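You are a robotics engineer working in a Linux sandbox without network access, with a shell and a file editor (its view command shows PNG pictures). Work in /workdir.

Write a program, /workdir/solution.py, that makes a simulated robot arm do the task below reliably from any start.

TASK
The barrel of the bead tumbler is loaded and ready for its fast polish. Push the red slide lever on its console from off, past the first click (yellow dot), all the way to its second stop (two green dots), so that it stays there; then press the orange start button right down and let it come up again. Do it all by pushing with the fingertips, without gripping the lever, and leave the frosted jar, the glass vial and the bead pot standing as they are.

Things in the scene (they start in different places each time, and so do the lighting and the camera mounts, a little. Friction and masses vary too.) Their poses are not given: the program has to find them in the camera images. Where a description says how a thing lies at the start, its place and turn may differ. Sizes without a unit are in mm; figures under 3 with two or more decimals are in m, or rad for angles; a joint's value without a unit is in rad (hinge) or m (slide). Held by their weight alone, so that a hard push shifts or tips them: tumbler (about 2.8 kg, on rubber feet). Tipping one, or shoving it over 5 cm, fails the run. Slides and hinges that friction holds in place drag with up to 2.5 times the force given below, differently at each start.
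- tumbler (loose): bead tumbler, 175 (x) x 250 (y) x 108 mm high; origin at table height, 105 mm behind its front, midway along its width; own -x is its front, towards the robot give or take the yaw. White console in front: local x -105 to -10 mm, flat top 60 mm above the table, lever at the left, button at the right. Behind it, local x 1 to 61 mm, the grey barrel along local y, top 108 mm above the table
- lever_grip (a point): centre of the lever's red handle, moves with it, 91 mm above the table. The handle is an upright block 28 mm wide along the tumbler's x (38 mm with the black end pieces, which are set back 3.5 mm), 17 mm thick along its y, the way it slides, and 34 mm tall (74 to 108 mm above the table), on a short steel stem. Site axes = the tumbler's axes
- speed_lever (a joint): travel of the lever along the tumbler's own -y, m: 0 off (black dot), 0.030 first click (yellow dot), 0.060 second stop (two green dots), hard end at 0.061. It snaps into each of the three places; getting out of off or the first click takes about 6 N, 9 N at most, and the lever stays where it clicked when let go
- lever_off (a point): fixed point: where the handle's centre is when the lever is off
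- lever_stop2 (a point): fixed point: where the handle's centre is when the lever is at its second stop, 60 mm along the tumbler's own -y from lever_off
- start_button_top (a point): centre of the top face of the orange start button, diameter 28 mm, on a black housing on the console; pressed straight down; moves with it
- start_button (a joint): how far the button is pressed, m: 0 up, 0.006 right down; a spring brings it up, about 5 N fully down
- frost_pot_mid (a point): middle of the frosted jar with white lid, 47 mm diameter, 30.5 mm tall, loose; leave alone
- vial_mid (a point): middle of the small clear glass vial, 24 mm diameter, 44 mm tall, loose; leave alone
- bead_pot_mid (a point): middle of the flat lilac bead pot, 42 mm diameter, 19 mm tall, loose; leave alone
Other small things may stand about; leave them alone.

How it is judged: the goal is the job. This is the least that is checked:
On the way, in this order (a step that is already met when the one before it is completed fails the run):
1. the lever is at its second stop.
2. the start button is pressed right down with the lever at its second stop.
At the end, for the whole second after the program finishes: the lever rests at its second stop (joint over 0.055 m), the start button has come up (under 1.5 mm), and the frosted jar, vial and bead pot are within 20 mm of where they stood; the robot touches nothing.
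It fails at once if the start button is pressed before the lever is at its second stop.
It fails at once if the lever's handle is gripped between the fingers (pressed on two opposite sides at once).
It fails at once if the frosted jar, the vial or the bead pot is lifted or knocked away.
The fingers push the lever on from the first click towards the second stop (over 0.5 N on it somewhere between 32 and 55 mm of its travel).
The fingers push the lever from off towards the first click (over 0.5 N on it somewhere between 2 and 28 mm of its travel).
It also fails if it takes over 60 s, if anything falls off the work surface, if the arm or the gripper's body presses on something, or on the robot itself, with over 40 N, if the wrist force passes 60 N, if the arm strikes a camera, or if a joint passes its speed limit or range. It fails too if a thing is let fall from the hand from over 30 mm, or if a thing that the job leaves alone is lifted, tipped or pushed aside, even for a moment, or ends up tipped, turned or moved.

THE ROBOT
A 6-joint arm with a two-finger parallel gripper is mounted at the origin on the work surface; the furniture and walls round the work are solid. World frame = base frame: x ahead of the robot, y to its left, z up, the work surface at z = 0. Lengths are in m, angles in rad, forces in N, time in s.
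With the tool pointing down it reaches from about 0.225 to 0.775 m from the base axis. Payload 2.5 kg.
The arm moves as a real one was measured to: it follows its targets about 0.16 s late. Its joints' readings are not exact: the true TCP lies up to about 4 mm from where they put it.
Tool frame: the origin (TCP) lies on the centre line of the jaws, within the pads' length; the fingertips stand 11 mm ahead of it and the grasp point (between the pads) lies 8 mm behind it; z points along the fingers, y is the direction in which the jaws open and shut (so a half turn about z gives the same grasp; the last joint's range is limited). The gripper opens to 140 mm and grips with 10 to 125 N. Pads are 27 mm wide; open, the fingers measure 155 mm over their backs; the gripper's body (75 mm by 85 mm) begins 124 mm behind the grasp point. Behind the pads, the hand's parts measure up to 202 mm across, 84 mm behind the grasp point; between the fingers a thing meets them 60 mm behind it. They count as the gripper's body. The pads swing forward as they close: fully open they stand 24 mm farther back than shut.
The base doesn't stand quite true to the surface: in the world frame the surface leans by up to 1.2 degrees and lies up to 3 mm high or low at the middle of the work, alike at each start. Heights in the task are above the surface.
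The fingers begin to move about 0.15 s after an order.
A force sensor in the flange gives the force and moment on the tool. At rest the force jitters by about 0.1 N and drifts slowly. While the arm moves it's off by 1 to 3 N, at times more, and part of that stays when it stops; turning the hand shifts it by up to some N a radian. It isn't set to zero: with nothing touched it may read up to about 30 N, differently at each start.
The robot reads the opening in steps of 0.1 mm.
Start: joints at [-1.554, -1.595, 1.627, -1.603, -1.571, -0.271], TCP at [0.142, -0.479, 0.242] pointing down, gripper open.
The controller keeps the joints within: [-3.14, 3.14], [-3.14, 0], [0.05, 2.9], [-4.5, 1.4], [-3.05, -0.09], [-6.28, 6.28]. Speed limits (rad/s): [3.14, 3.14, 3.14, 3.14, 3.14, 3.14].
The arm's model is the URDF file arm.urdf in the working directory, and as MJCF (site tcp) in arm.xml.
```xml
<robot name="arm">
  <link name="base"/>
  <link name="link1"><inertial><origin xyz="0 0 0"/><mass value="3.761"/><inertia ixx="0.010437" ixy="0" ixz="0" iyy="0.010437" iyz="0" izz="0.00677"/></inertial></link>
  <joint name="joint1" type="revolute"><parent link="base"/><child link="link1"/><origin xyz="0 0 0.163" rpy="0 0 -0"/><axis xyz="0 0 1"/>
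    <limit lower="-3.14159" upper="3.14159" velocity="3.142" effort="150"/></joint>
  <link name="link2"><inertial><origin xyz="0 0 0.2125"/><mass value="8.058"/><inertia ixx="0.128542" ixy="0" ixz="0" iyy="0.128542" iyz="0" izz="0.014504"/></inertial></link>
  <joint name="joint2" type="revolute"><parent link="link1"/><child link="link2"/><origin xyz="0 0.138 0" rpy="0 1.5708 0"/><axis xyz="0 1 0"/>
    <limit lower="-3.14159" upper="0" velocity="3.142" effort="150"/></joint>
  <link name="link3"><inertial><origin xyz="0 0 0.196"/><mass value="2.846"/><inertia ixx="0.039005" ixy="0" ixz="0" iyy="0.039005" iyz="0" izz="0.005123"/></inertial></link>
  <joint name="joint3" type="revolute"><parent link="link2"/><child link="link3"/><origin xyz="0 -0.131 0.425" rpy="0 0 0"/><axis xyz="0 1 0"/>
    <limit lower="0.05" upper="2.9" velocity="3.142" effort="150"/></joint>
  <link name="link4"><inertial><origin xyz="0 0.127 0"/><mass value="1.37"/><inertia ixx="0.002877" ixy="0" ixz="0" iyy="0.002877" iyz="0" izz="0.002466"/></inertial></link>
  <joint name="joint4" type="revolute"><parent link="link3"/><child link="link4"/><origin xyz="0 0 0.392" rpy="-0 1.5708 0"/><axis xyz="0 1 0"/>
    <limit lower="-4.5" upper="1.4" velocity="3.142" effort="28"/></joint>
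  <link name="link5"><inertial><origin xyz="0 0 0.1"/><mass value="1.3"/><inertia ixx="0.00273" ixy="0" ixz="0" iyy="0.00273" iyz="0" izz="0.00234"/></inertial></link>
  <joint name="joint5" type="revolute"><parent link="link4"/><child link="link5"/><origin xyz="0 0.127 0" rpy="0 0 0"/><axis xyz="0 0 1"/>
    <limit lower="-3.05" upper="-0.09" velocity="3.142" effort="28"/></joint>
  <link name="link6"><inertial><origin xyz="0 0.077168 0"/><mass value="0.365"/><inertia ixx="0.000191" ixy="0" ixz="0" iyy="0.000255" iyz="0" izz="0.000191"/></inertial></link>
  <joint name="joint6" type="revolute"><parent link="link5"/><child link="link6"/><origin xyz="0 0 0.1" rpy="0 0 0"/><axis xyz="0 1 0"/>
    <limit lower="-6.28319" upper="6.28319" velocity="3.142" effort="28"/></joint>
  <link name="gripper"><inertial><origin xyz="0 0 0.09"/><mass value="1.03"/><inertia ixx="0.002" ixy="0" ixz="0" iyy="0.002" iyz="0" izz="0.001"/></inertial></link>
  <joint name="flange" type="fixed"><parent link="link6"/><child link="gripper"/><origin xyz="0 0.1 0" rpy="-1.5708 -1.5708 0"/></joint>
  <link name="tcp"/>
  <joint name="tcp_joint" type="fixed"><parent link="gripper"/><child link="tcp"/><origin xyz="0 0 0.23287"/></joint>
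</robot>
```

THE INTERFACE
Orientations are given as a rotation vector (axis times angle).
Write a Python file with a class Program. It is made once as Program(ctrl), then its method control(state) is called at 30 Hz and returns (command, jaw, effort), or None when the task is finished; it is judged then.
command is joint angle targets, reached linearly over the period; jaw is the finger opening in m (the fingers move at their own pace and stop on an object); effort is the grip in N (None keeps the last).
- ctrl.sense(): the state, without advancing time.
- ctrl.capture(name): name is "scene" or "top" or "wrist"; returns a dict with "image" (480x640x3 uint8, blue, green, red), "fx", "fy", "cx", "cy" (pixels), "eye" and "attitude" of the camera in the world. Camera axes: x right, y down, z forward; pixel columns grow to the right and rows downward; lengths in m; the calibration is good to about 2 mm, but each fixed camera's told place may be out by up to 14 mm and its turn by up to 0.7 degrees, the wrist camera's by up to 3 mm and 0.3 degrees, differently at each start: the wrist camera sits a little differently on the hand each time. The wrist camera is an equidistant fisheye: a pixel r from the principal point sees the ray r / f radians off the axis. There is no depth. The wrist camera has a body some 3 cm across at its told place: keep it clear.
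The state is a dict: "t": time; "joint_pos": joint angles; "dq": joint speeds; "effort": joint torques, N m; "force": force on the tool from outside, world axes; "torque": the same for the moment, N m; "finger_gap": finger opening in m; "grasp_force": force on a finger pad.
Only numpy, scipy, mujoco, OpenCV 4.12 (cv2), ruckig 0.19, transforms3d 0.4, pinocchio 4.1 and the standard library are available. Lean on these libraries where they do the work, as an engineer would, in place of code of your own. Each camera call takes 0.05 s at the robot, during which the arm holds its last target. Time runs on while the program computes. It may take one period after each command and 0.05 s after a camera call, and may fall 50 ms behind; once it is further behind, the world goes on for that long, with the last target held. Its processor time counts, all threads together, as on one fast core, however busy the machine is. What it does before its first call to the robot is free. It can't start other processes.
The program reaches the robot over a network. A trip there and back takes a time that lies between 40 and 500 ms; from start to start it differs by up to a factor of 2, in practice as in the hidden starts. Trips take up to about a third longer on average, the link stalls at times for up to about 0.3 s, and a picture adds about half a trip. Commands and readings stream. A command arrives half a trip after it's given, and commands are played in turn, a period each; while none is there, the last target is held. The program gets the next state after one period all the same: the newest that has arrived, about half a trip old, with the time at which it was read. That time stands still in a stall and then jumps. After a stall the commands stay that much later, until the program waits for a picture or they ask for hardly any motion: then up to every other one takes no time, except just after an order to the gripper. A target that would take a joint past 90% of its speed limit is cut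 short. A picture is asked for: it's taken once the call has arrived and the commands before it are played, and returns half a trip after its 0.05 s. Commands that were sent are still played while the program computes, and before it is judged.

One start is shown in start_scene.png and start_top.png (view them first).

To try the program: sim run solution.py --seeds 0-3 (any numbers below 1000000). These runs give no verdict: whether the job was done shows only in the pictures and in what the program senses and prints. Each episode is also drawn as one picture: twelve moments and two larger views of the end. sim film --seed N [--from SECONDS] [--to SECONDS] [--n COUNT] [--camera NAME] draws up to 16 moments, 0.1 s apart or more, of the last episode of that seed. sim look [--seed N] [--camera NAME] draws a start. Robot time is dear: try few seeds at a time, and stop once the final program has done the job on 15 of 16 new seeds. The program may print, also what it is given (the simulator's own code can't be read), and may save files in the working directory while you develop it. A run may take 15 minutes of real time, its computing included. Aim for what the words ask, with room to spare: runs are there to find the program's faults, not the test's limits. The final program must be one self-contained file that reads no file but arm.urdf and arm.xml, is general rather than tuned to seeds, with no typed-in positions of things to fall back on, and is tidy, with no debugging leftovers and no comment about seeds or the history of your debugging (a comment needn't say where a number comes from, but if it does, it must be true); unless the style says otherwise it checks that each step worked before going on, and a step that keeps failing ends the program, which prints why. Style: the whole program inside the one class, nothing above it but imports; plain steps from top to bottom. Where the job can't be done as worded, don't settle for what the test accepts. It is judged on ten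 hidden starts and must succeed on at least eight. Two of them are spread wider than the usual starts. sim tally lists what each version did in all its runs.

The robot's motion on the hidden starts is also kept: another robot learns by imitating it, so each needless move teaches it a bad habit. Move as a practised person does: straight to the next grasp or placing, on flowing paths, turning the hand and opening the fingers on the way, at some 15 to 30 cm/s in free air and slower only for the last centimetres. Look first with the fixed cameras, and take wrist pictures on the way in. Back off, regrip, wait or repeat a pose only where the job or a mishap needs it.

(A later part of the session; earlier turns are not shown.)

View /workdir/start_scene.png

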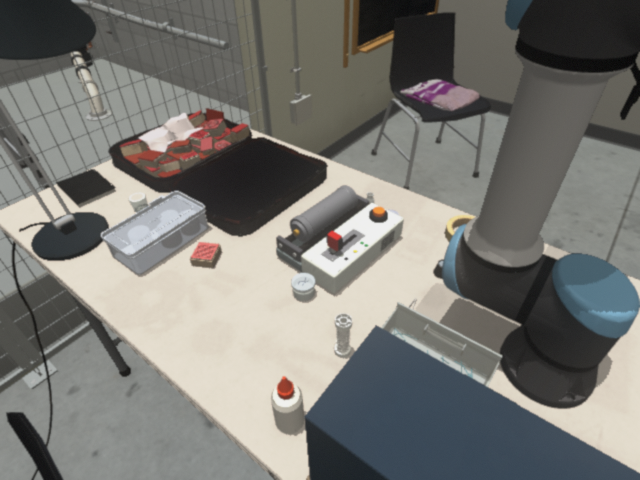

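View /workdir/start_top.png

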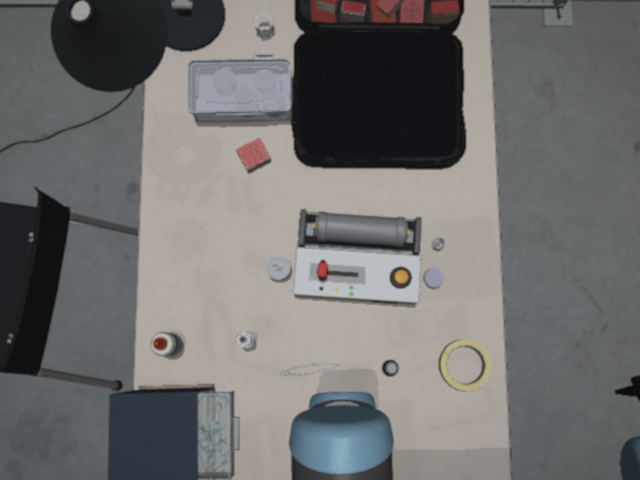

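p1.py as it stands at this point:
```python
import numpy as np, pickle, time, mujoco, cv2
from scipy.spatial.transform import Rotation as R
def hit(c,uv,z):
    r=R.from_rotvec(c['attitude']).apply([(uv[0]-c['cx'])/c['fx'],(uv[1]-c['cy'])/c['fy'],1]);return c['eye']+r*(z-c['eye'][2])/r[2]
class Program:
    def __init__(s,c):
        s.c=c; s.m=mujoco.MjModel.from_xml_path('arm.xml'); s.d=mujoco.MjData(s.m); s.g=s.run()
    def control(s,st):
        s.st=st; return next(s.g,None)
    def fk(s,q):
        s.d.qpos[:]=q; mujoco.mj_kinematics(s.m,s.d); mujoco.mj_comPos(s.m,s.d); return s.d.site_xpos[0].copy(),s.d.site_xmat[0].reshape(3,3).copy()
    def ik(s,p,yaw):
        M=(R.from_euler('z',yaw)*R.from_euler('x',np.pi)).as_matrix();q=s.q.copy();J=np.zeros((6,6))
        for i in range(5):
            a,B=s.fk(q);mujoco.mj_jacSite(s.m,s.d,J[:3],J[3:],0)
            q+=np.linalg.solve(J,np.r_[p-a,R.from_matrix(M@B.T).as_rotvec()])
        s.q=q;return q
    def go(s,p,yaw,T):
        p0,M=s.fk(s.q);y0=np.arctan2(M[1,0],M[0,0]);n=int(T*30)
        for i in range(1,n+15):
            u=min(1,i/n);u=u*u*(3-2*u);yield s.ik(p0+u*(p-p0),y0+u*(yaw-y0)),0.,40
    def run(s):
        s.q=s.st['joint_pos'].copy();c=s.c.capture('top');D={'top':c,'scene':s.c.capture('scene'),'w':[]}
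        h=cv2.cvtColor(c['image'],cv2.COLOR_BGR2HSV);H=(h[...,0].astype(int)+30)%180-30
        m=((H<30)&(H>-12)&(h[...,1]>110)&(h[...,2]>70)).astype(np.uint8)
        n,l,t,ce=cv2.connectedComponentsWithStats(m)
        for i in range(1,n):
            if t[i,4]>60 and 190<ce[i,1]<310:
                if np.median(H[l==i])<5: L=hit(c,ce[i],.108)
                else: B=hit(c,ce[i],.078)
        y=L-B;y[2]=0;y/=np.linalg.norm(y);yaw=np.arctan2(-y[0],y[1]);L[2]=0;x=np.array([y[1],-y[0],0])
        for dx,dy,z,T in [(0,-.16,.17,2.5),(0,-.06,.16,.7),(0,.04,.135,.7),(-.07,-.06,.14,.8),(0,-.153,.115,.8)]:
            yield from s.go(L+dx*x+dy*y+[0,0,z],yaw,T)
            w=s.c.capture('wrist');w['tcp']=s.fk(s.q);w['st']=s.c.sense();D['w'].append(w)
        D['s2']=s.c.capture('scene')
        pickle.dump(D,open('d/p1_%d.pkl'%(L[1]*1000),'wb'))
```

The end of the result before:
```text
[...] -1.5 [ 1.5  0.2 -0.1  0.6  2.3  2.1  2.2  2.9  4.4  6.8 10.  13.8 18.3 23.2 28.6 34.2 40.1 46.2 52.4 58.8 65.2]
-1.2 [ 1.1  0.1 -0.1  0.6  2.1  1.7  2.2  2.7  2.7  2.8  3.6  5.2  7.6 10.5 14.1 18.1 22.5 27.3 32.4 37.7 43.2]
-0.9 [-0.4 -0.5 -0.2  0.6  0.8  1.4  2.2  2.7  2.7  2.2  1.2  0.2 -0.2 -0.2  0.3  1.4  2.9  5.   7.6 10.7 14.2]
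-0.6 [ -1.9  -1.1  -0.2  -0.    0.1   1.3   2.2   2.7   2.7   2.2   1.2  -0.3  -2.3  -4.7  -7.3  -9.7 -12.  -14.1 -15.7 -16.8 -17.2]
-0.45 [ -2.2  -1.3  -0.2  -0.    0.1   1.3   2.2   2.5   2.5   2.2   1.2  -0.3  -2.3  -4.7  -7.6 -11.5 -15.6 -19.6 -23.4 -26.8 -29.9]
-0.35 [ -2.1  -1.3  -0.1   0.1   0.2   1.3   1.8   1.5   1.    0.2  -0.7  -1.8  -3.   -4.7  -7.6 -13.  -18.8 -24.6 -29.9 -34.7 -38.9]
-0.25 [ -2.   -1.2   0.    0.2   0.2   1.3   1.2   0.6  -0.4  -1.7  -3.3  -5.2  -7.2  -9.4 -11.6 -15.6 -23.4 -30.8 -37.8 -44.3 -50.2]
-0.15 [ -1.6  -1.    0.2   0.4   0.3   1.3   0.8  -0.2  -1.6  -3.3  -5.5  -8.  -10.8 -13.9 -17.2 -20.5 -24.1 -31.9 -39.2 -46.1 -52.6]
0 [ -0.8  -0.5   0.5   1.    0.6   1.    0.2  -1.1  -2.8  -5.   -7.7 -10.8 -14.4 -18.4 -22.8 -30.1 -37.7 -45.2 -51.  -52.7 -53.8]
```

```bash
cd /workdir; cat > p4.py <<'E'
import numpy as np, pickle
class Program:
    def __init__(s,c):
        s.c=c; s.g=s.run(); s.f=open('d/p4.txt','w')
    def control(s,st):
        s.st=st; r=next(s.g,None)
        print(st['t'],s.q[0],*st['joint_pos'][:2],*st['effort'][:2],file=s.f,flush=True); return r
    def go(s,q,T):
        q0=s.q.copy();n=int(T*30)
        for i in range(1,n+1):
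            u=i/n;u=u*u*(3-2*u);s.q=q0+u*(np.array(q)-q0);yield s.q.copy(),0.,40
    def sweep(s,to,v):
        E=[];sg=np.sign(to-s.q[0]);i=0
        while sg*(to-s.q[0])>0:
            s.q[0]+=sg*v/30;i+=1;yield s.q.copy(),0.,40
            E.append(sg*s.st['effort'][0])
            if i>32 and np.mean(E[-2:])-np.median(E[max(24,i-50):])>.35:
                print('touch',s.st['joint_pos'][:2]);q=s.q.copy();q[0]=s.st['joint_pos'][0]-sg*.012;s.q[0]-=sg*.004
                yield from s.go(q,.6);return False
        print('free',s.q[:2]);return True
    def run(s):
        s.q=s.st['joint_pos'].copy()
        yield from s.go([-.70,-.35,.08,-1.3,-2.6,-.27],3)
        print(s.c.capture('wrist')['eye'])
        if not (yield from s.sweep(-.39,.025)): return
        yield from s.go([s.q[0],-1.5,1.3,-1.3,-2.6,-.27],7)
        if not (yield from s.sweep(-.15,.025)): return
        yield from s.sweep(.2,.1)
        yield from s.go([-.38,-1.5,1.3,-1.3,-2.6,-.27],2)
        yield from s.sweep(-.6,.012)
E
cat > pl.py <<'E'
import numpy as np,cv2,sys
A=np.loadtxt(sys.argv[1]);im=np.full((700,1600,3),255,np.uint8)
for c,k,o,col in [(4,100,0,(0,0,255)),(2,400,0,(255,0,0)),(3,200,0,(0,160,0))]:
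  cv2.polylines(im,[np.int32(np.c_[A[:,0]/A[-1,0]*1590,np.clip(350-k*(A[:,c]+o),0,699)])],False,col)
cv2.imwrite('m.png',im);print(A[-1])
E
python3 -c "
import p1;P=p1.Program(None)
print(P.fk([-.70,-.35,.08,-1.3,-2.6,-.27])[0],P.fk([-.39,-.35,.08,-1.3,-2.6,-.27])[0],P.fk([.2,-1.5,1.3,-1.3,-2.6,-.27])[0],P.fk([.2,-1.5,1.3,-1.3,-1.57,-.27])[0])"
```

```text
[ 0.57325918 -0.68058051  0.24161289] [ 0.75355092 -0.473262    0.24161289] [ 0.52190311 -0.04851389  0.48657346] [0.45400162 0.22902571 0.32570188]
```

```bash
cd /workdir; sim run p4.py --seeds 0; python3 pl.py d/p4.txt
```

View /workdir/m.png

```text
seed 0: stopped at 17.23 s: the arm or the gripper's body pressed on something with over 40 N (arm upper on parts_drawers_c42) (17.23 s)
  peaks (forces smoothed over 0.04 s; joint_speed as a share of its limit): {'wrist_N': 0.62, 'joint_speed': 0.25}
  printed:
    [ 0.74249788 -0.59591757  0.3541825 ]
    free [-0.39 -0.35]
seed 0 drawn, picture: /workdir/pics/film_7_0.png
1 run
[ 17.1333      -0.39        -0.390396    -0.418836     1.77972796
 -65.46613369]
```

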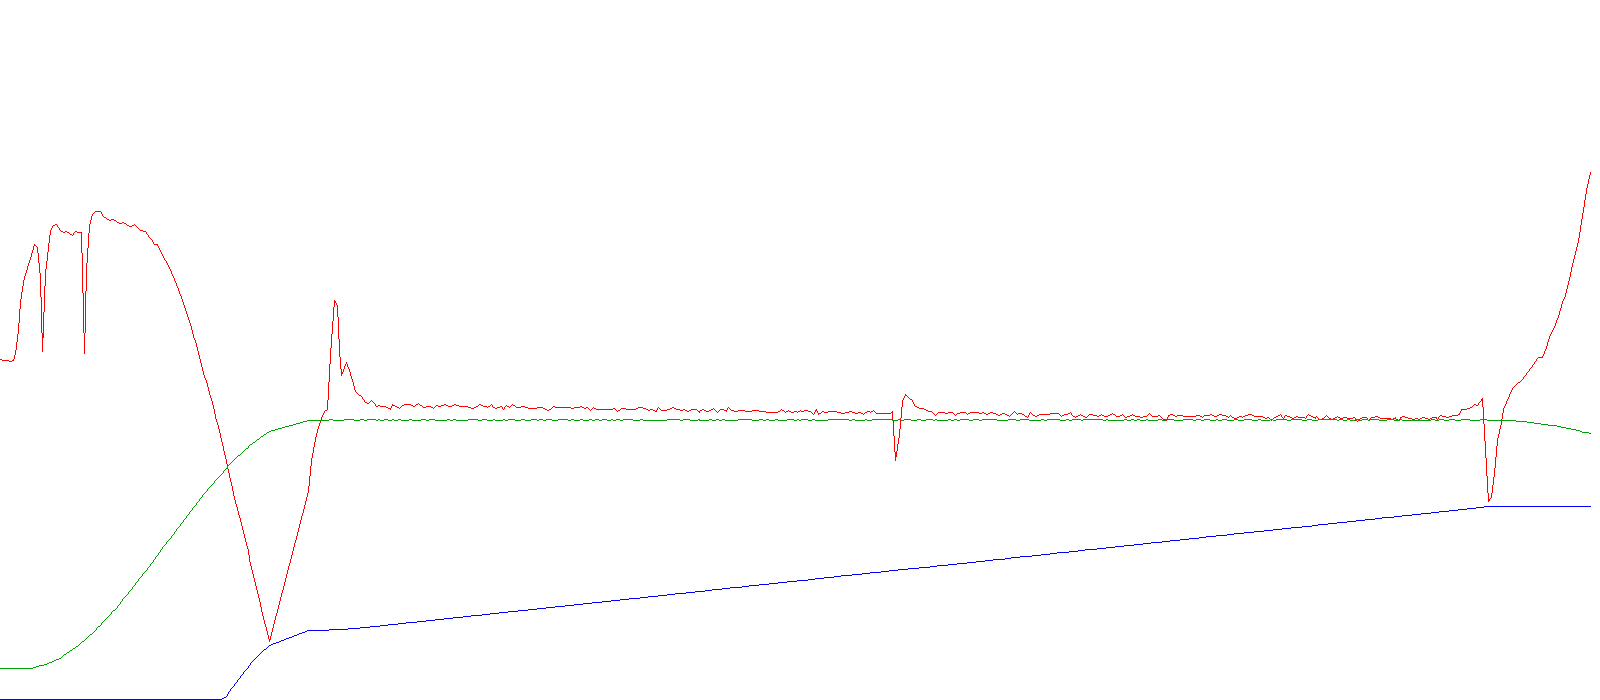

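```bash
cd /workdir; cat > g.py <<'E'
import numpy as np,pickle,glob
from scipy.spatial.transform import Rotation as R
np.set_printoptions(precision=3,suppress=True,linewidth=170)
D=pickle.load(open(sorted(glob.glob('d/p0*'))[1],'rb'))
def ray(c,uv):
    r=R.from_rotvec(c['attitude']).apply([(uv[0]-c['cx'])/c['fx'],(uv[1]-c['cy'])/c['fy'],1]);return r/np.linalg.norm(r)
def tri(a,b):
    r,s=ray(D['top'],a),ray(D['scene'],b);e,f=D['top']['eye'],D['scene']['eye']
    t=np.linalg.lstsq(np.c_[r,-s],f-e,rcond=None)[0];return e+t[0]*r,f+t[1]*s
print('spool',tri(np.array([777,82])/5+[100,330],np.array([232,265])/5+[290,270]))
import cv2;cv2.imwrite('m.png',np.hstack([cv2.resize(D[k]['image'][:260,:320],None,fx=3,fy=3) for k in('top','scene')]))
L=.34387
out=[]
for s,x,y,yaw in np.load('d/dist.npy'):
    ex=np.array([np.cos(yaw),np.sin(yaw),0]);ey=np.array([-ex[1],ex[0],0]);best=None
    for be in np.radians(np.arange(-80,21,2)):
      for j1 in np.arange(-.72,-.6,.004):
        n=np.array([-np.sin(j1),np.cos(j1),0]);f=np.array([n[1],-n[0],0])
        p=np.array([x,y,.115])+ey*(.0085+.002+.008)-.006*ex;l=L-.014
        lat=n@p-.134
        if lat>l*.995: continue
        m=np.sqrt(l*l-lat*lat);d=(lat*n+m*(np.sin(be)*f-[0,0,np.cos(be)]))/l
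        w=p-l*d;e5=np.array([np.cos(be),np.sin(be)]);P=np.array([f@w,w[2]-.163])-.1*e5
        j3=np.arccos(np.clip((P@P-.425**2-.392**2)/2/.425/.392,-1,1));el=np.arctan2(P[1],P[0])+np.arctan2(.392*np.sin(j3),.425+.392*np.cos(j3))
        cl=P@[np.sin(el),-np.cos(el)]
        if j1>-.63+.09*(1.45-el)-.015 or cl<.135 or P[0]<.135: continue
        sg=np.degrees(np.arctan2(-d[2],d@ey))
        if best is None or sg>best[0]: best=[sg,np.degrees(be),j1,-el,j3,*d]
    out.append([s,x,y,yaw]+(best or [0]*8))
out=np.array(out);print(out[np.argsort(out[:,4])][[*range(32),*range(32,80,5)]])
E
python3 g.py
```

View /workdir/m.png

```text
spool (array([0.31 , 0.189, 0.094]), array([0.295, 0.182, 0.093]))
[[  5.      0.444   0.296  -0.305   0.      0.      0.      0.      0.      0.      0.      0.   ]
 [ 12.      0.443   0.275  -0.045   0.      0.      0.      0.      0.      0.      0.      0.   ]
 [ 15.      0.44    0.302  -0.156   0.      0.      0.      0.      0.      0.      0.      0.   ]
 [ 13.      0.474   0.265  -0.092   0.      0.      0.      0.      0.      0.      0.      0.   ]
 [ 19.      0.434   0.305   0.123   0.      0.      0.      0.      0.      0.      0.      0.   ]
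 [ 32.      0.499   0.247  -0.35    0.      0.      0.      0.      0.      0.      0.      0.   ]
 [ 47.      0.431   0.266   0.294   0.      0.      0.      0.      0.      0.      0.      0.   ]
 [ 65.      0.473   0.257  -0.233   0.      0.      0.      0.      0.      0.      0.      0.   ]
 [ 55.      0.433   0.237  -0.063   1.491 -78.     -0.644  -1.435   2.623   0.509   0.86   -0.023]
 [  8.      0.414   0.249   0.233   9.059 -50.     -0.664  -1.63    2.779   0.498   0.859  -0.115]
 [ 21.      0.479   0.197  -0.263  14.04   12.     -0.624  -1.205   2.787   0.607   0.762  -0.224]
 [ 40.      0.517   0.157  -0.437  17.65   20.     -0.628  -1.243   2.683   0.644   0.707  -0.291]
 [ 61.      0.35    0.26    0.387  22.113 -50.     -0.692  -1.916   2.688   0.293   0.909  -0.297]
 [ 49.      0.441   0.217   0.281  22.548 -22.     -0.668  -1.693   2.763   0.508   0.819  -0.268]
 [  7.      0.458   0.201   0.122  22.859  -8.     -0.66   -1.614   2.781   0.552   0.779  -0.298]
 [ 77.      0.419   0.207  -0.002  24.489 -24.     -0.684  -1.857   2.7     0.45    0.813  -0.371]
 [  2.      0.495   0.165  -0.019  26.944  16.     -0.644  -1.438   2.764   0.639   0.683  -0.353]
 [ 59.      0.386   0.22    0.187  28.444 -32.     -0.692  -1.958   2.661   0.362   0.838  -0.409]
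 [  1.      0.478   0.167  -0.062  28.467  12.     -0.66   -1.581   2.788   0.628   0.675  -0.386]
 [ 28.      0.474   0.169  -0.041  28.597   8.     -0.664  -1.627   2.777   0.61    0.69   -0.39 ]
 [ 71.      0.408   0.221   0.337  28.922 -30.     -0.688  -1.89    2.697   0.418   0.835  -0.359]
 [ 37.      0.463   0.182   0.118  29.55   -2.     -0.672  -1.702   2.763   0.567   0.734  -0.375]
 [ 33.      0.456   0.182   0.12   30.887  -6.     -0.676  -1.772   2.735   0.54    0.74   -0.401]
 [ 20.      0.499   0.132  -0.253  30.932  16.     -0.66   -1.604   2.711   0.643   0.616  -0.454]
 [ 70.      0.439   0.171   0.008  34.459  -8.     -0.688  -1.917   2.687   0.499   0.716  -0.488]
 [ 18.      0.469   0.153  -0.051  34.72    6.     -0.676  -1.789   2.731   0.589   0.655  -0.474]
 [ 68.      0.499   0.106  -0.346  35.94   18.     -0.668  -1.705   2.682   0.649   0.544  -0.531]
 [ 39.      0.423   0.189   0.241  36.924 -16.     -0.692  -1.954   2.676   0.452   0.757  -0.471]
 [ 72.      0.482   0.128  -0.14   37.698  16.     -0.676  -1.765   2.744   0.645   0.572  -0.507]
 [ 66.      0.401   0.187   0.218  38.662 -20.     -0.696  -2.016   2.624   0.384   0.759  -0.526]
 [ 24.      0.442   0.152  -0.003  39.219  -4.     -0.692  -1.95    2.66    0.504   0.668  -0.547]
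 [  3.      0.451   0.133  -0.191  39.677   4.     -0.692  -1.955   2.675   0.551   0.602  -0.577]
 [  6.      0.459   0.148   0.061  40.494   2.     -0.688  -1.894   2.697   0.555   0.647  -0.523]
 [ 51.      0.467   0.104  -0.291  42.503  14.     -0.688  -1.927   2.689   0.613   0.507  -0.606]
 [ 76.      0.475   0.141   0.155  44.814  10.     -0.68   -1.819   2.733   0.609   0.611  -0.506]
 [ 42.      0.455   0.1    -0.131  48.409   8.     -0.696  -1.993   2.629   0.551   0.515  -0.657]
 [ 36.      0.482   0.051  -0.267  52.653  20.     -0.688  -1.923   2.632   0.627   0.37   -0.685]
 [ 30.      0.463   0.059  -0.179  55.941  16.     -0.696  -2.012   2.622   0.587   0.383  -0.713]
 [ 10.      0.444   0.091   0.095  58.628   6.     -0.7    -2.055   2.589   0.507   0.485  -0.713]
 [ 69.      0.447   0.072   0.099  62.591   8.     -0.7    -2.053   2.568   0.505   0.438  -0.744]
 [ 60.      0.486   0.004   0.005  71.279  20.     -0.692  -1.937   2.549   0.582   0.263  -0.769]
 [ 44.      0.458  -0.009   0.032  78.044  20.     -0.7    -2.047   2.556   0.548   0.19   -0.815]]
```

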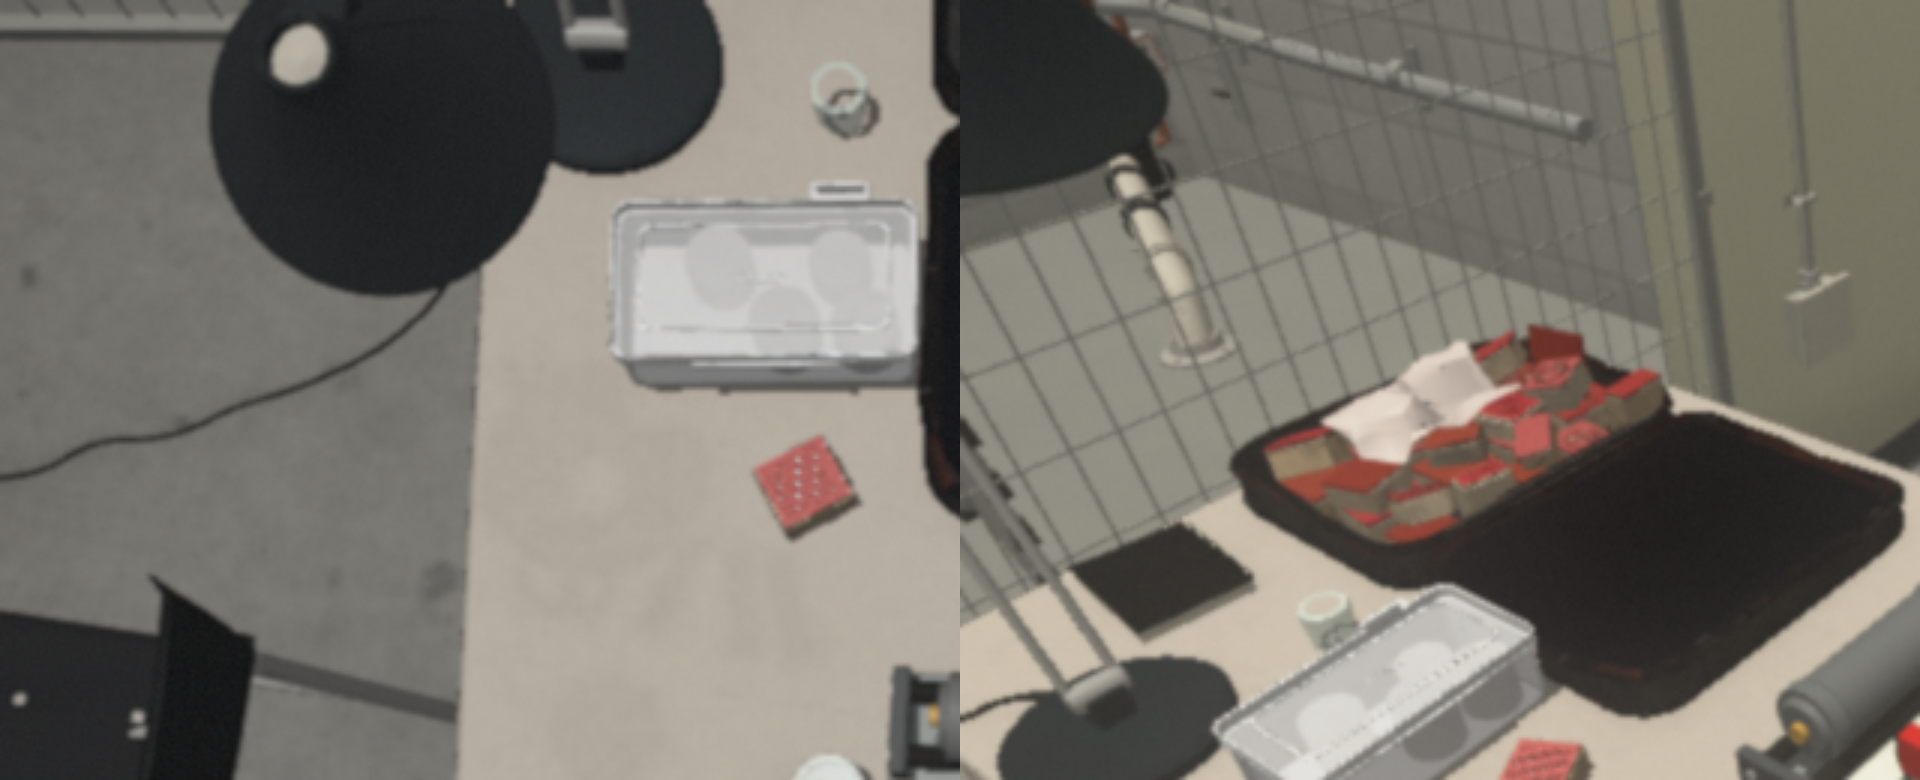

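```bash
cd /workdir; python3 - <<'E'
s=open('p1.py').read()
s=s[:s.index("        for dx,dy,z,T in")]+'''        for dx,dy,z,be,T in [(-.04,-.2,.17,0,3),(-.05,-.05,.16,0,1.2),(-.03,-.03,.135,-.1,.7),(-.07,-.06,.12,.0,.8),(-.03,-.153,.115,.3,1),(0,-.153,.11,.3,.5),(-.06,-.2,.12,-.4,1.2)]:
            q=s.post(L+dx*x+dy*y+[0,0,z],-.74,be);q0=s.q.copy();n=int(T*30)
            for i in range(1,n+8):
                u=min(1,i/n);u=u*u*(3-2*u);s.q=q0+u*(q-q0);yield s.q,0.,40
            w=s.c.capture('wrist');w['tcp']=s.fk(s.q);w['st']=s.c.sense();D['w'].append(w);print(q.round(2))
        D['s2']=s.c.capture('scene')
        pickle.dump(D,open('d/p5_%d.pkl'%(L[1]*1000),'wb'))
    def post(s,p,j1,be):
        l=.34387;n=np.array([-np.sin(j1),np.cos(j1),0]);f=np.array([n[1],-n[0],0]);lat=n@p-.134;m=np.sqrt(l*l-lat*lat)
        P=np.array([f@p-m*np.sin(be)-.1*np.cos(be),p[2]-.163+m*np.cos(be)-.1*np.sin(be)])
        j3=np.arccos((P@P-.425**2-.392**2)/2/.425/.392);j2=-np.arctan2(P[1],P[0])-np.arctan2(.392*np.sin(j3),.425+.392*np.cos(j3))
        return np.array([j1,j2,j3,-np.pi/2-be-j2-j3,np.arcsin(lat/l)-np.pi/2,-.2])
'''
open('p5.py','w').write(s)
E
sim run p5.py --seeds 0,6; python3 -c "
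import cv2,numpy as np,pickle,glob
I=[]
for f in sorted(glob.glob('d/p5*')):
  D=pickle.load(open(f,'rb'));I+=[w['image'] for w in D['w']]+[D['s2']['image']];print(f)
cv2.imwrite('m.png',np.vstack([np.hstack(I[r*3:r*3+3]) for r in range(4)]))"
```

View /workdir/m.png

```text
seed 0: ran (14.8 s)
  peaks (forces smoothed over 0.04 s; joint_speed as a share of its limit): {'wrist_N': 0.57, 'joint_speed': 0.31}
  printed:
    [-0.74 -1.84  1.99 -1.72 -1.5  -0.2 ]
    [-0.74 -2.11  2.24 -1.7  -1.17 -0.2 ]
    [-0.74 -2.    2.26 -1.74 -1.08 -0.2 ]
    [-0.74 -2.12  2.33 -1.78 -1.23 -0.2 ]
    [-0.74 -2.11  2.42 -2.18 -1.37 -0.2 ]
    [-0.74 -2.02  2.4  -2.26 -1.31 -0.2 ]
    [-0.74 -1.51  1.8  -1.46 -1.53 -0.2 ]
seed 6: ran (14.06 s)
  peaks (forces smoothed over 0.04 s; joint_speed as a share of its limit): {'wrist_N': 0.97, 'joint_speed': 0.34}
  printed:
    [-0.74 -1.86  2.05 -1.76 -1.26 -0.2 ]
    [-0.74 -2.16  2.36 -1.77 -0.94 -0.2 ]
    [-0.74 -2.04  2.41 -1.84 -0.84 -0.2 ]
    [-0.74 -2.16  2.43 -1.84 -1.02 -0.2 ]
    [-0.74 -2.1   2.48 -2.26 -1.13 -0.2 ]
    [-0.74 -1.99  2.48 -2.36 -1.06 -0.2 ]
    [-0.74 -1.53  1.85 -1.49 -1.3  -0.2 ]
seed 0 drawn, picture: /workdir/pics/film_9_0.png
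seed 6 drawn, picture: /workdir/pics/film_9_6.png
2 run
d/p5_134.pkl
d/p5_64.pkl
```

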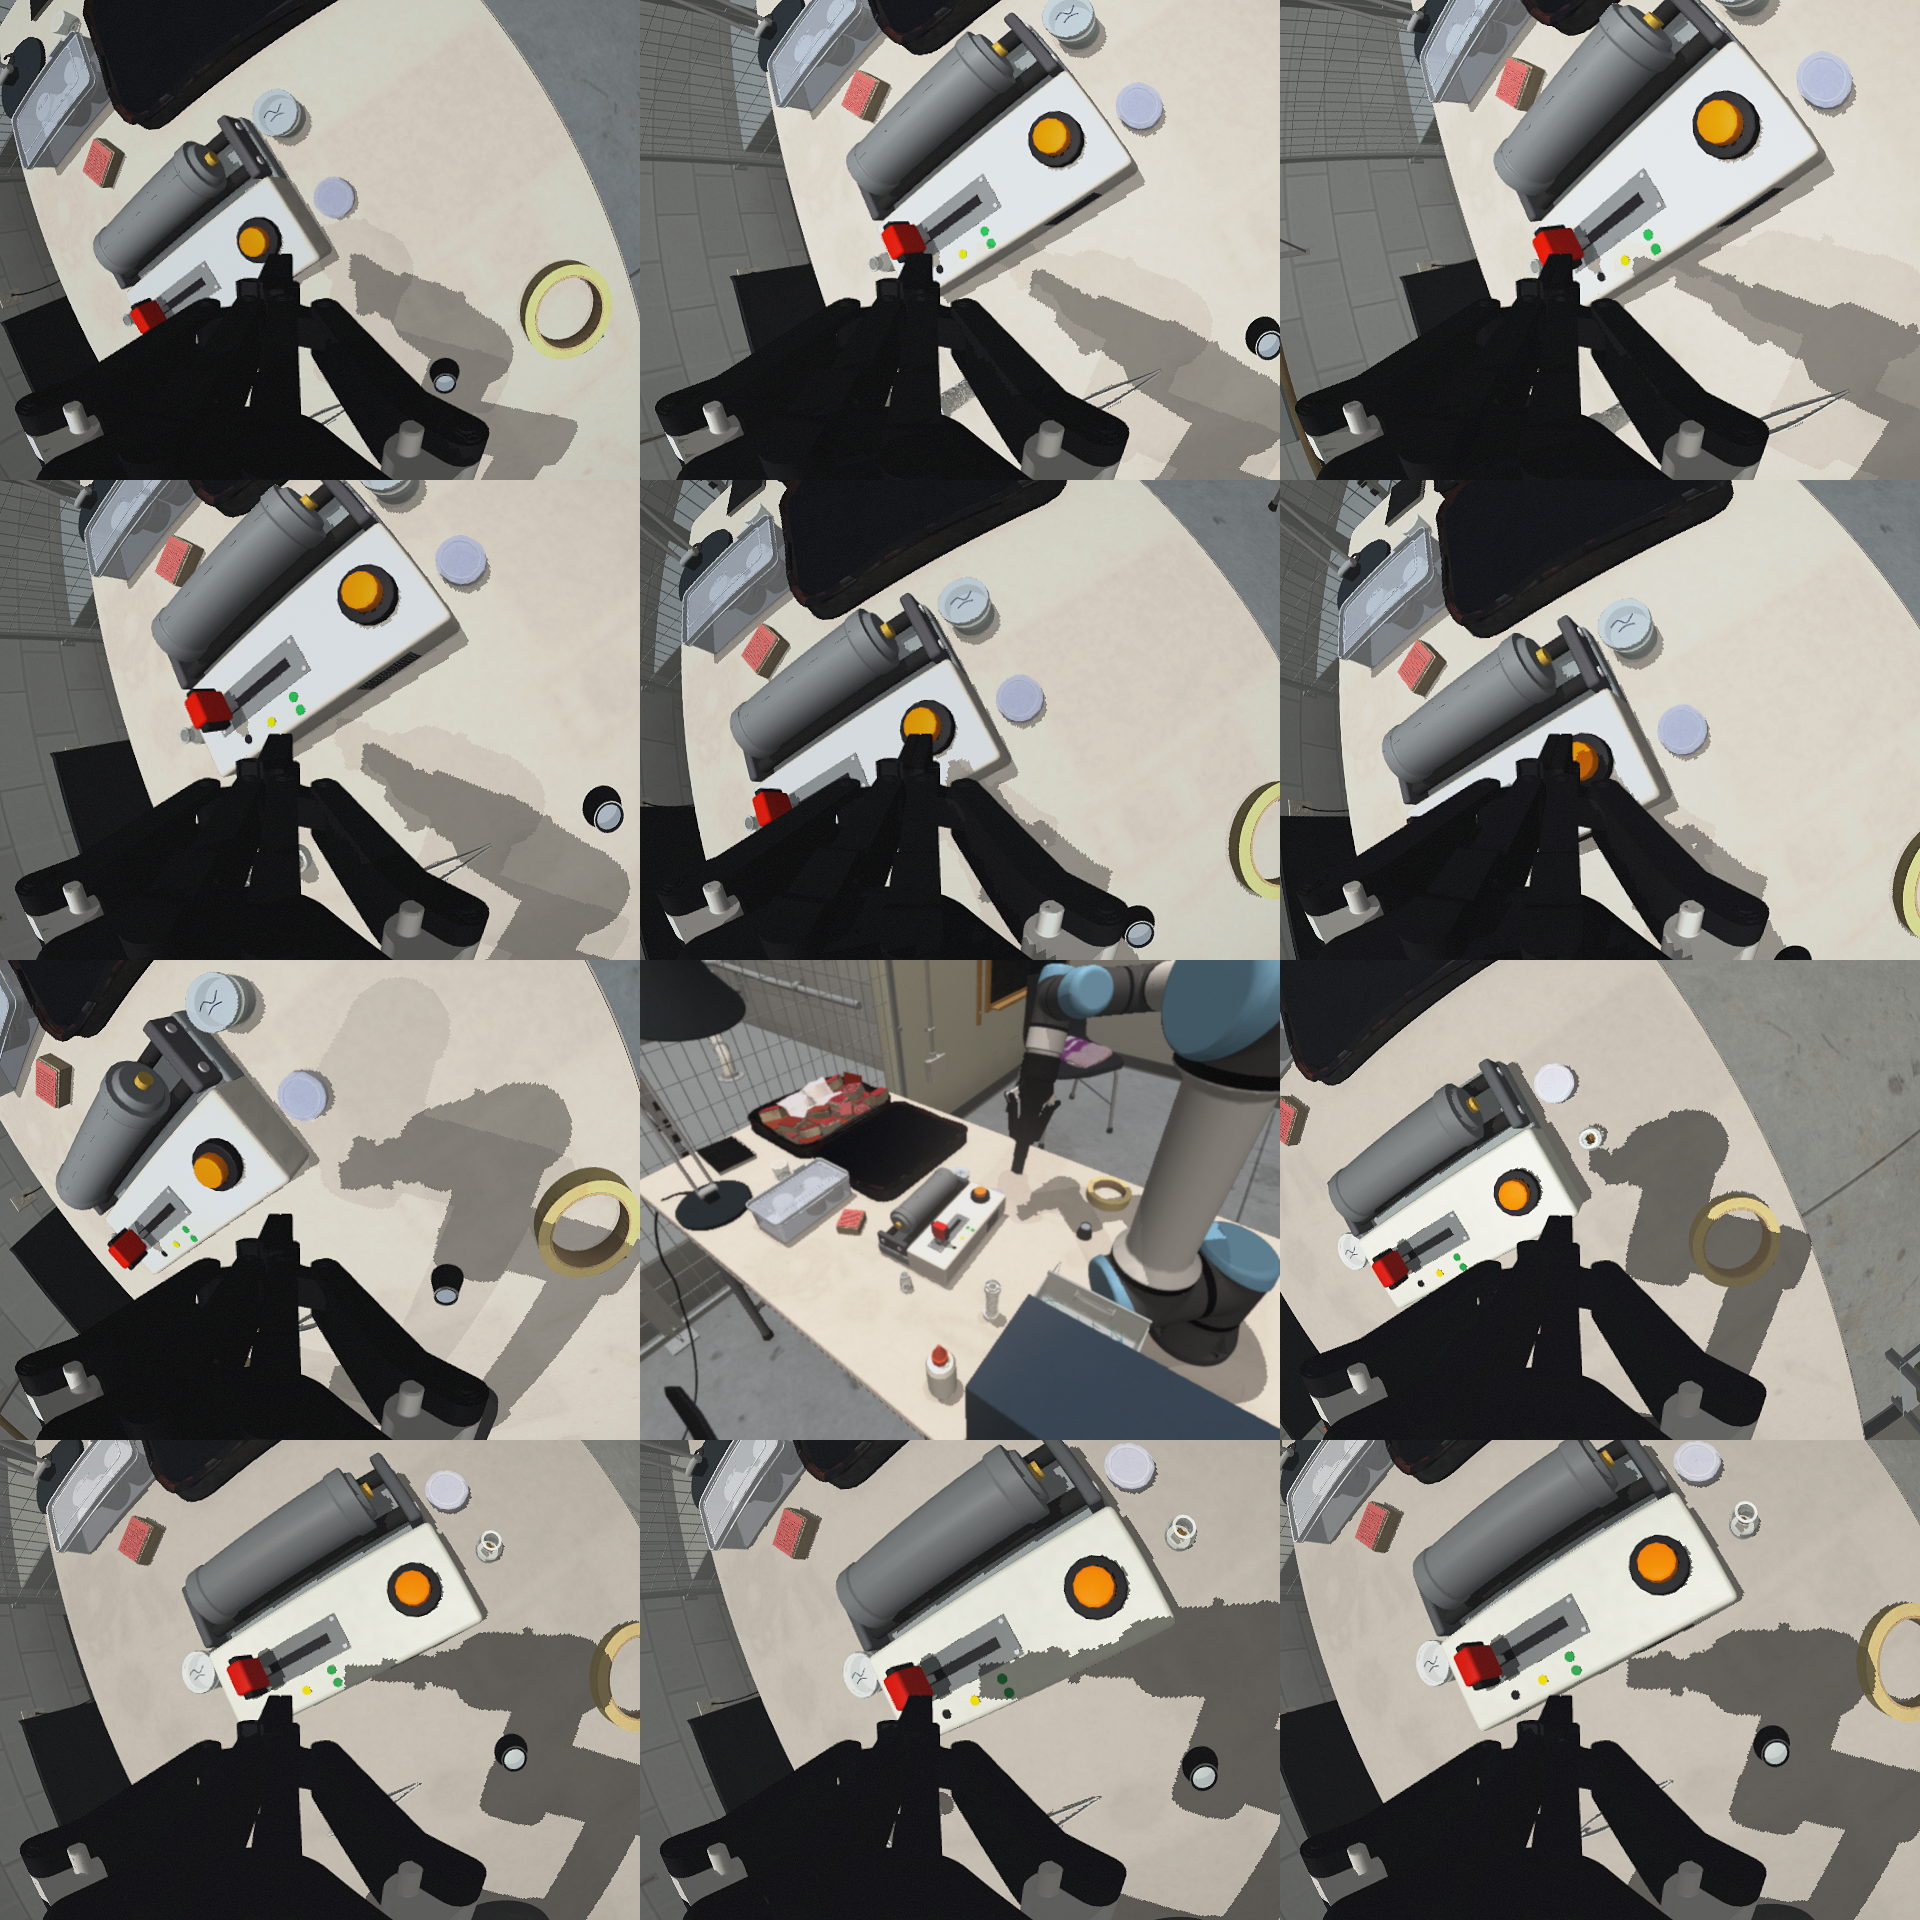

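```bash
cd /workdir; cat > h.py <<'E'
import numpy as np,pickle,glob,cv2,itertools
from scipy.spatial.transform import Rotation as R
from scipy.optimize import least_squares
np.set_printoptions(precision=4,suppress=True,linewidth=170)
Ds=[pickle.load(open(f,'rb')) for f in sorted(glob.glob('d/p5*'))]
a=np.arange(12)*np.pi/6;U=np.c_[np.cos(a),np.sin(a)];a=np.arange(36)*np.pi/18;Ci=np.c_[np.cos(a),np.sin(a),0*a]
def proj(c,P,he):
    v=R.from_rotvec(c['attitude']).inv().apply(P-c['eye']);v=R.from_rotvec(he[3:]).apply(v)+he[:3]
    r=np.hypot(v[:,0],v[:,1]);return v[:,:2]*(np.arctan2(r,v[:,2])/r*c['fx'])[:,None]+[c['cx'],c['cy']]
def model(g):
    bx,by,bt,bb,yx,g1,g2,dr,dz,br=g
    return [np.array(list(itertools.product((-.014,.014),(-.0085,.0085),(.074,.108)))),np.r_[Ci*br+[bx,by,bt],Ci*br+[bx,by,bb]],Ci*dr+[yx,-.03,dz],Ci*dr+[g1,-.06,dz],Ci*dr+[g2,-.06,dz]]
def blobs(im,k):
    h=cv2.cvtColor(im,cv2.COLOR_BGR2HSV);H=(h[...,0].astype(int)+30)%180-30
    lo,hi,s=[(-8,6,130),(7,24,150),(22,38,130),(55,85,90),(55,85,90)][k]
    n,l,t,ce=cv2.connectedComponentsWithStats(((H>=lo)&(H<=hi)&(h[...,1]>s)&(h[...,2]>40)).astype(np.uint8))
    return [(ce[i],(np.argwhere(l==i)[:,::-1]@U.T).max(0)+.3) for i in range(1,n) if t[i,4]>(150 if k<2 else 15)]
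g0=np.array([0,-.153,.08,.068,-.033,-.027,-.039,.004,.0605,.014])
P0=[np.array([.455,.145,0,0,0,.05]),np.array([.421,.072,0,0,0,-.04])]
x=np.r_[g0,P0[0],np.zeros(6),P0[1],np.zeros(6)]
def pred(x,s,w,k):
    p=x[10+12*s:22+12*s];return proj(Ds[s]['w'][w],R.from_rotvec(p[3:6]).apply(model(x[:10])[k])+p[:3],p[6:])
for it,(ks,tol) in enumerate([(2,45),(5,7),(5,4)]):
    O=[]
    for s in range(2):
      for w in range(7):
        for k in range(ks):
            B=blobs(Ds[s]['w'][w]['image'],k);c=pred(x,s,w,k).mean(0)
            if B:
                b=min(B,key=lambda b:np.linalg.norm(b[0]-c))
                if np.linalg.norm(b[0]-c)<tol:O.append((s,w,k,b[1]))
    def res(x): return np.r_[np.concatenate([(pred(x,s,w,k)@U.T).max(0)-b for s,w,k,b in O]),(x[:10]-g0)/(.001 if it==0 else .01),x[16:19]/.002,x[19:22]/.003,x[28:31]/.002,x[31:]/.003,x[[13,14,25,26]]/(.001 if it==0 else .05)]
    r=least_squares(res,x,loss='soft_l1' if it<2 else 'cauchy',f_scale=.7,x_scale=.01);x=r.x;print(len(O),np.median(abs(r.fun)),x[:10],x[10:22],x[22:],sep='\n')
out=[]
for s,w in [(0,3),(0,6),(1,3),(1,6)]:
    im=cv2.resize(Ds[s]['w'][w]['image'],None,fx=3,fy=3,interpolation=0)
    for k in range(5): cv2.polylines(im,[cv2.convexHull(np.int32(pred(x,s,w,k)*3+1.5))],True,(255,255,0))
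    import p1;p,M=p1.Program(None).fk(Ds[s]['w'][w]['st']['joint_pos'])
    T=np.array(list(itertools.product((-.0135,.0135),(-.0075,.0075),(.011,-.054))))@M.T+p
    for he,col in((np.zeros(6),(0,255,0)),(x[16+12*s:22+12*s],(255,0,255))): cv2.polylines(im,[cv2.convexHull(np.int32(proj(Ds[s]['w'][w],T,he)*3+1.5))],True,col)
    out.append(im[200:1000,300:1250])
cv2.imwrite('m.png',np.vstack([np.hstack(out[:2]),np.hstack(out[2:])]))
E
python3 h.py
```

View /workdir/m.png

```text
27
0.7465084943514384
[-0.0007 -0.1621  0.0833  0.0748 -0.033  -0.027  -0.039   0.004   0.0605  0.0139]
[ 0.464   0.1524 -0.0036  0.0002  0.      0.055   0.006   0.0006 -0.0022 -0.0023 -0.0006 -0.0054]
[ 0.4344  0.079  -0.0051 -0.      0.     -0.0376  0.0085  0.0049  0.0004 -0.0002  0.0019 -0.0048]
53
0.3926579293887576
[-0.0109 -0.1579  0.087   0.0787 -0.0345 -0.0304 -0.0425  0.004   0.063   0.0138]
[ 0.46    0.1503 -0.0003  0.0419  0.0151  0.1324  0.0045  0.0008 -0.0018 -0.002   0.     -0.0029]
[ 0.4284  0.0761 -0.0016  0.0406  0.0143  0.0334  0.0057  0.0029  0.0004 -0.0005 -0.0013 -0.003 ]
49
0.2509130564405577
[ 0.001  -0.1549  0.0839  0.0754 -0.0325 -0.0262 -0.0382  0.004   0.0635  0.0138]
[ 0.4597  0.1443 -0.0003  0.0213 -0.0024  0.0587  0.0029 -0.0001 -0.0017 -0.0018 -0.0004 -0.0009]
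[ 0.4268  0.0697 -0.001   0.0205 -0.0048 -0.0427  0.0033  0.0009  0.0004 -0.0008 -0.0031 -0.0017]
```

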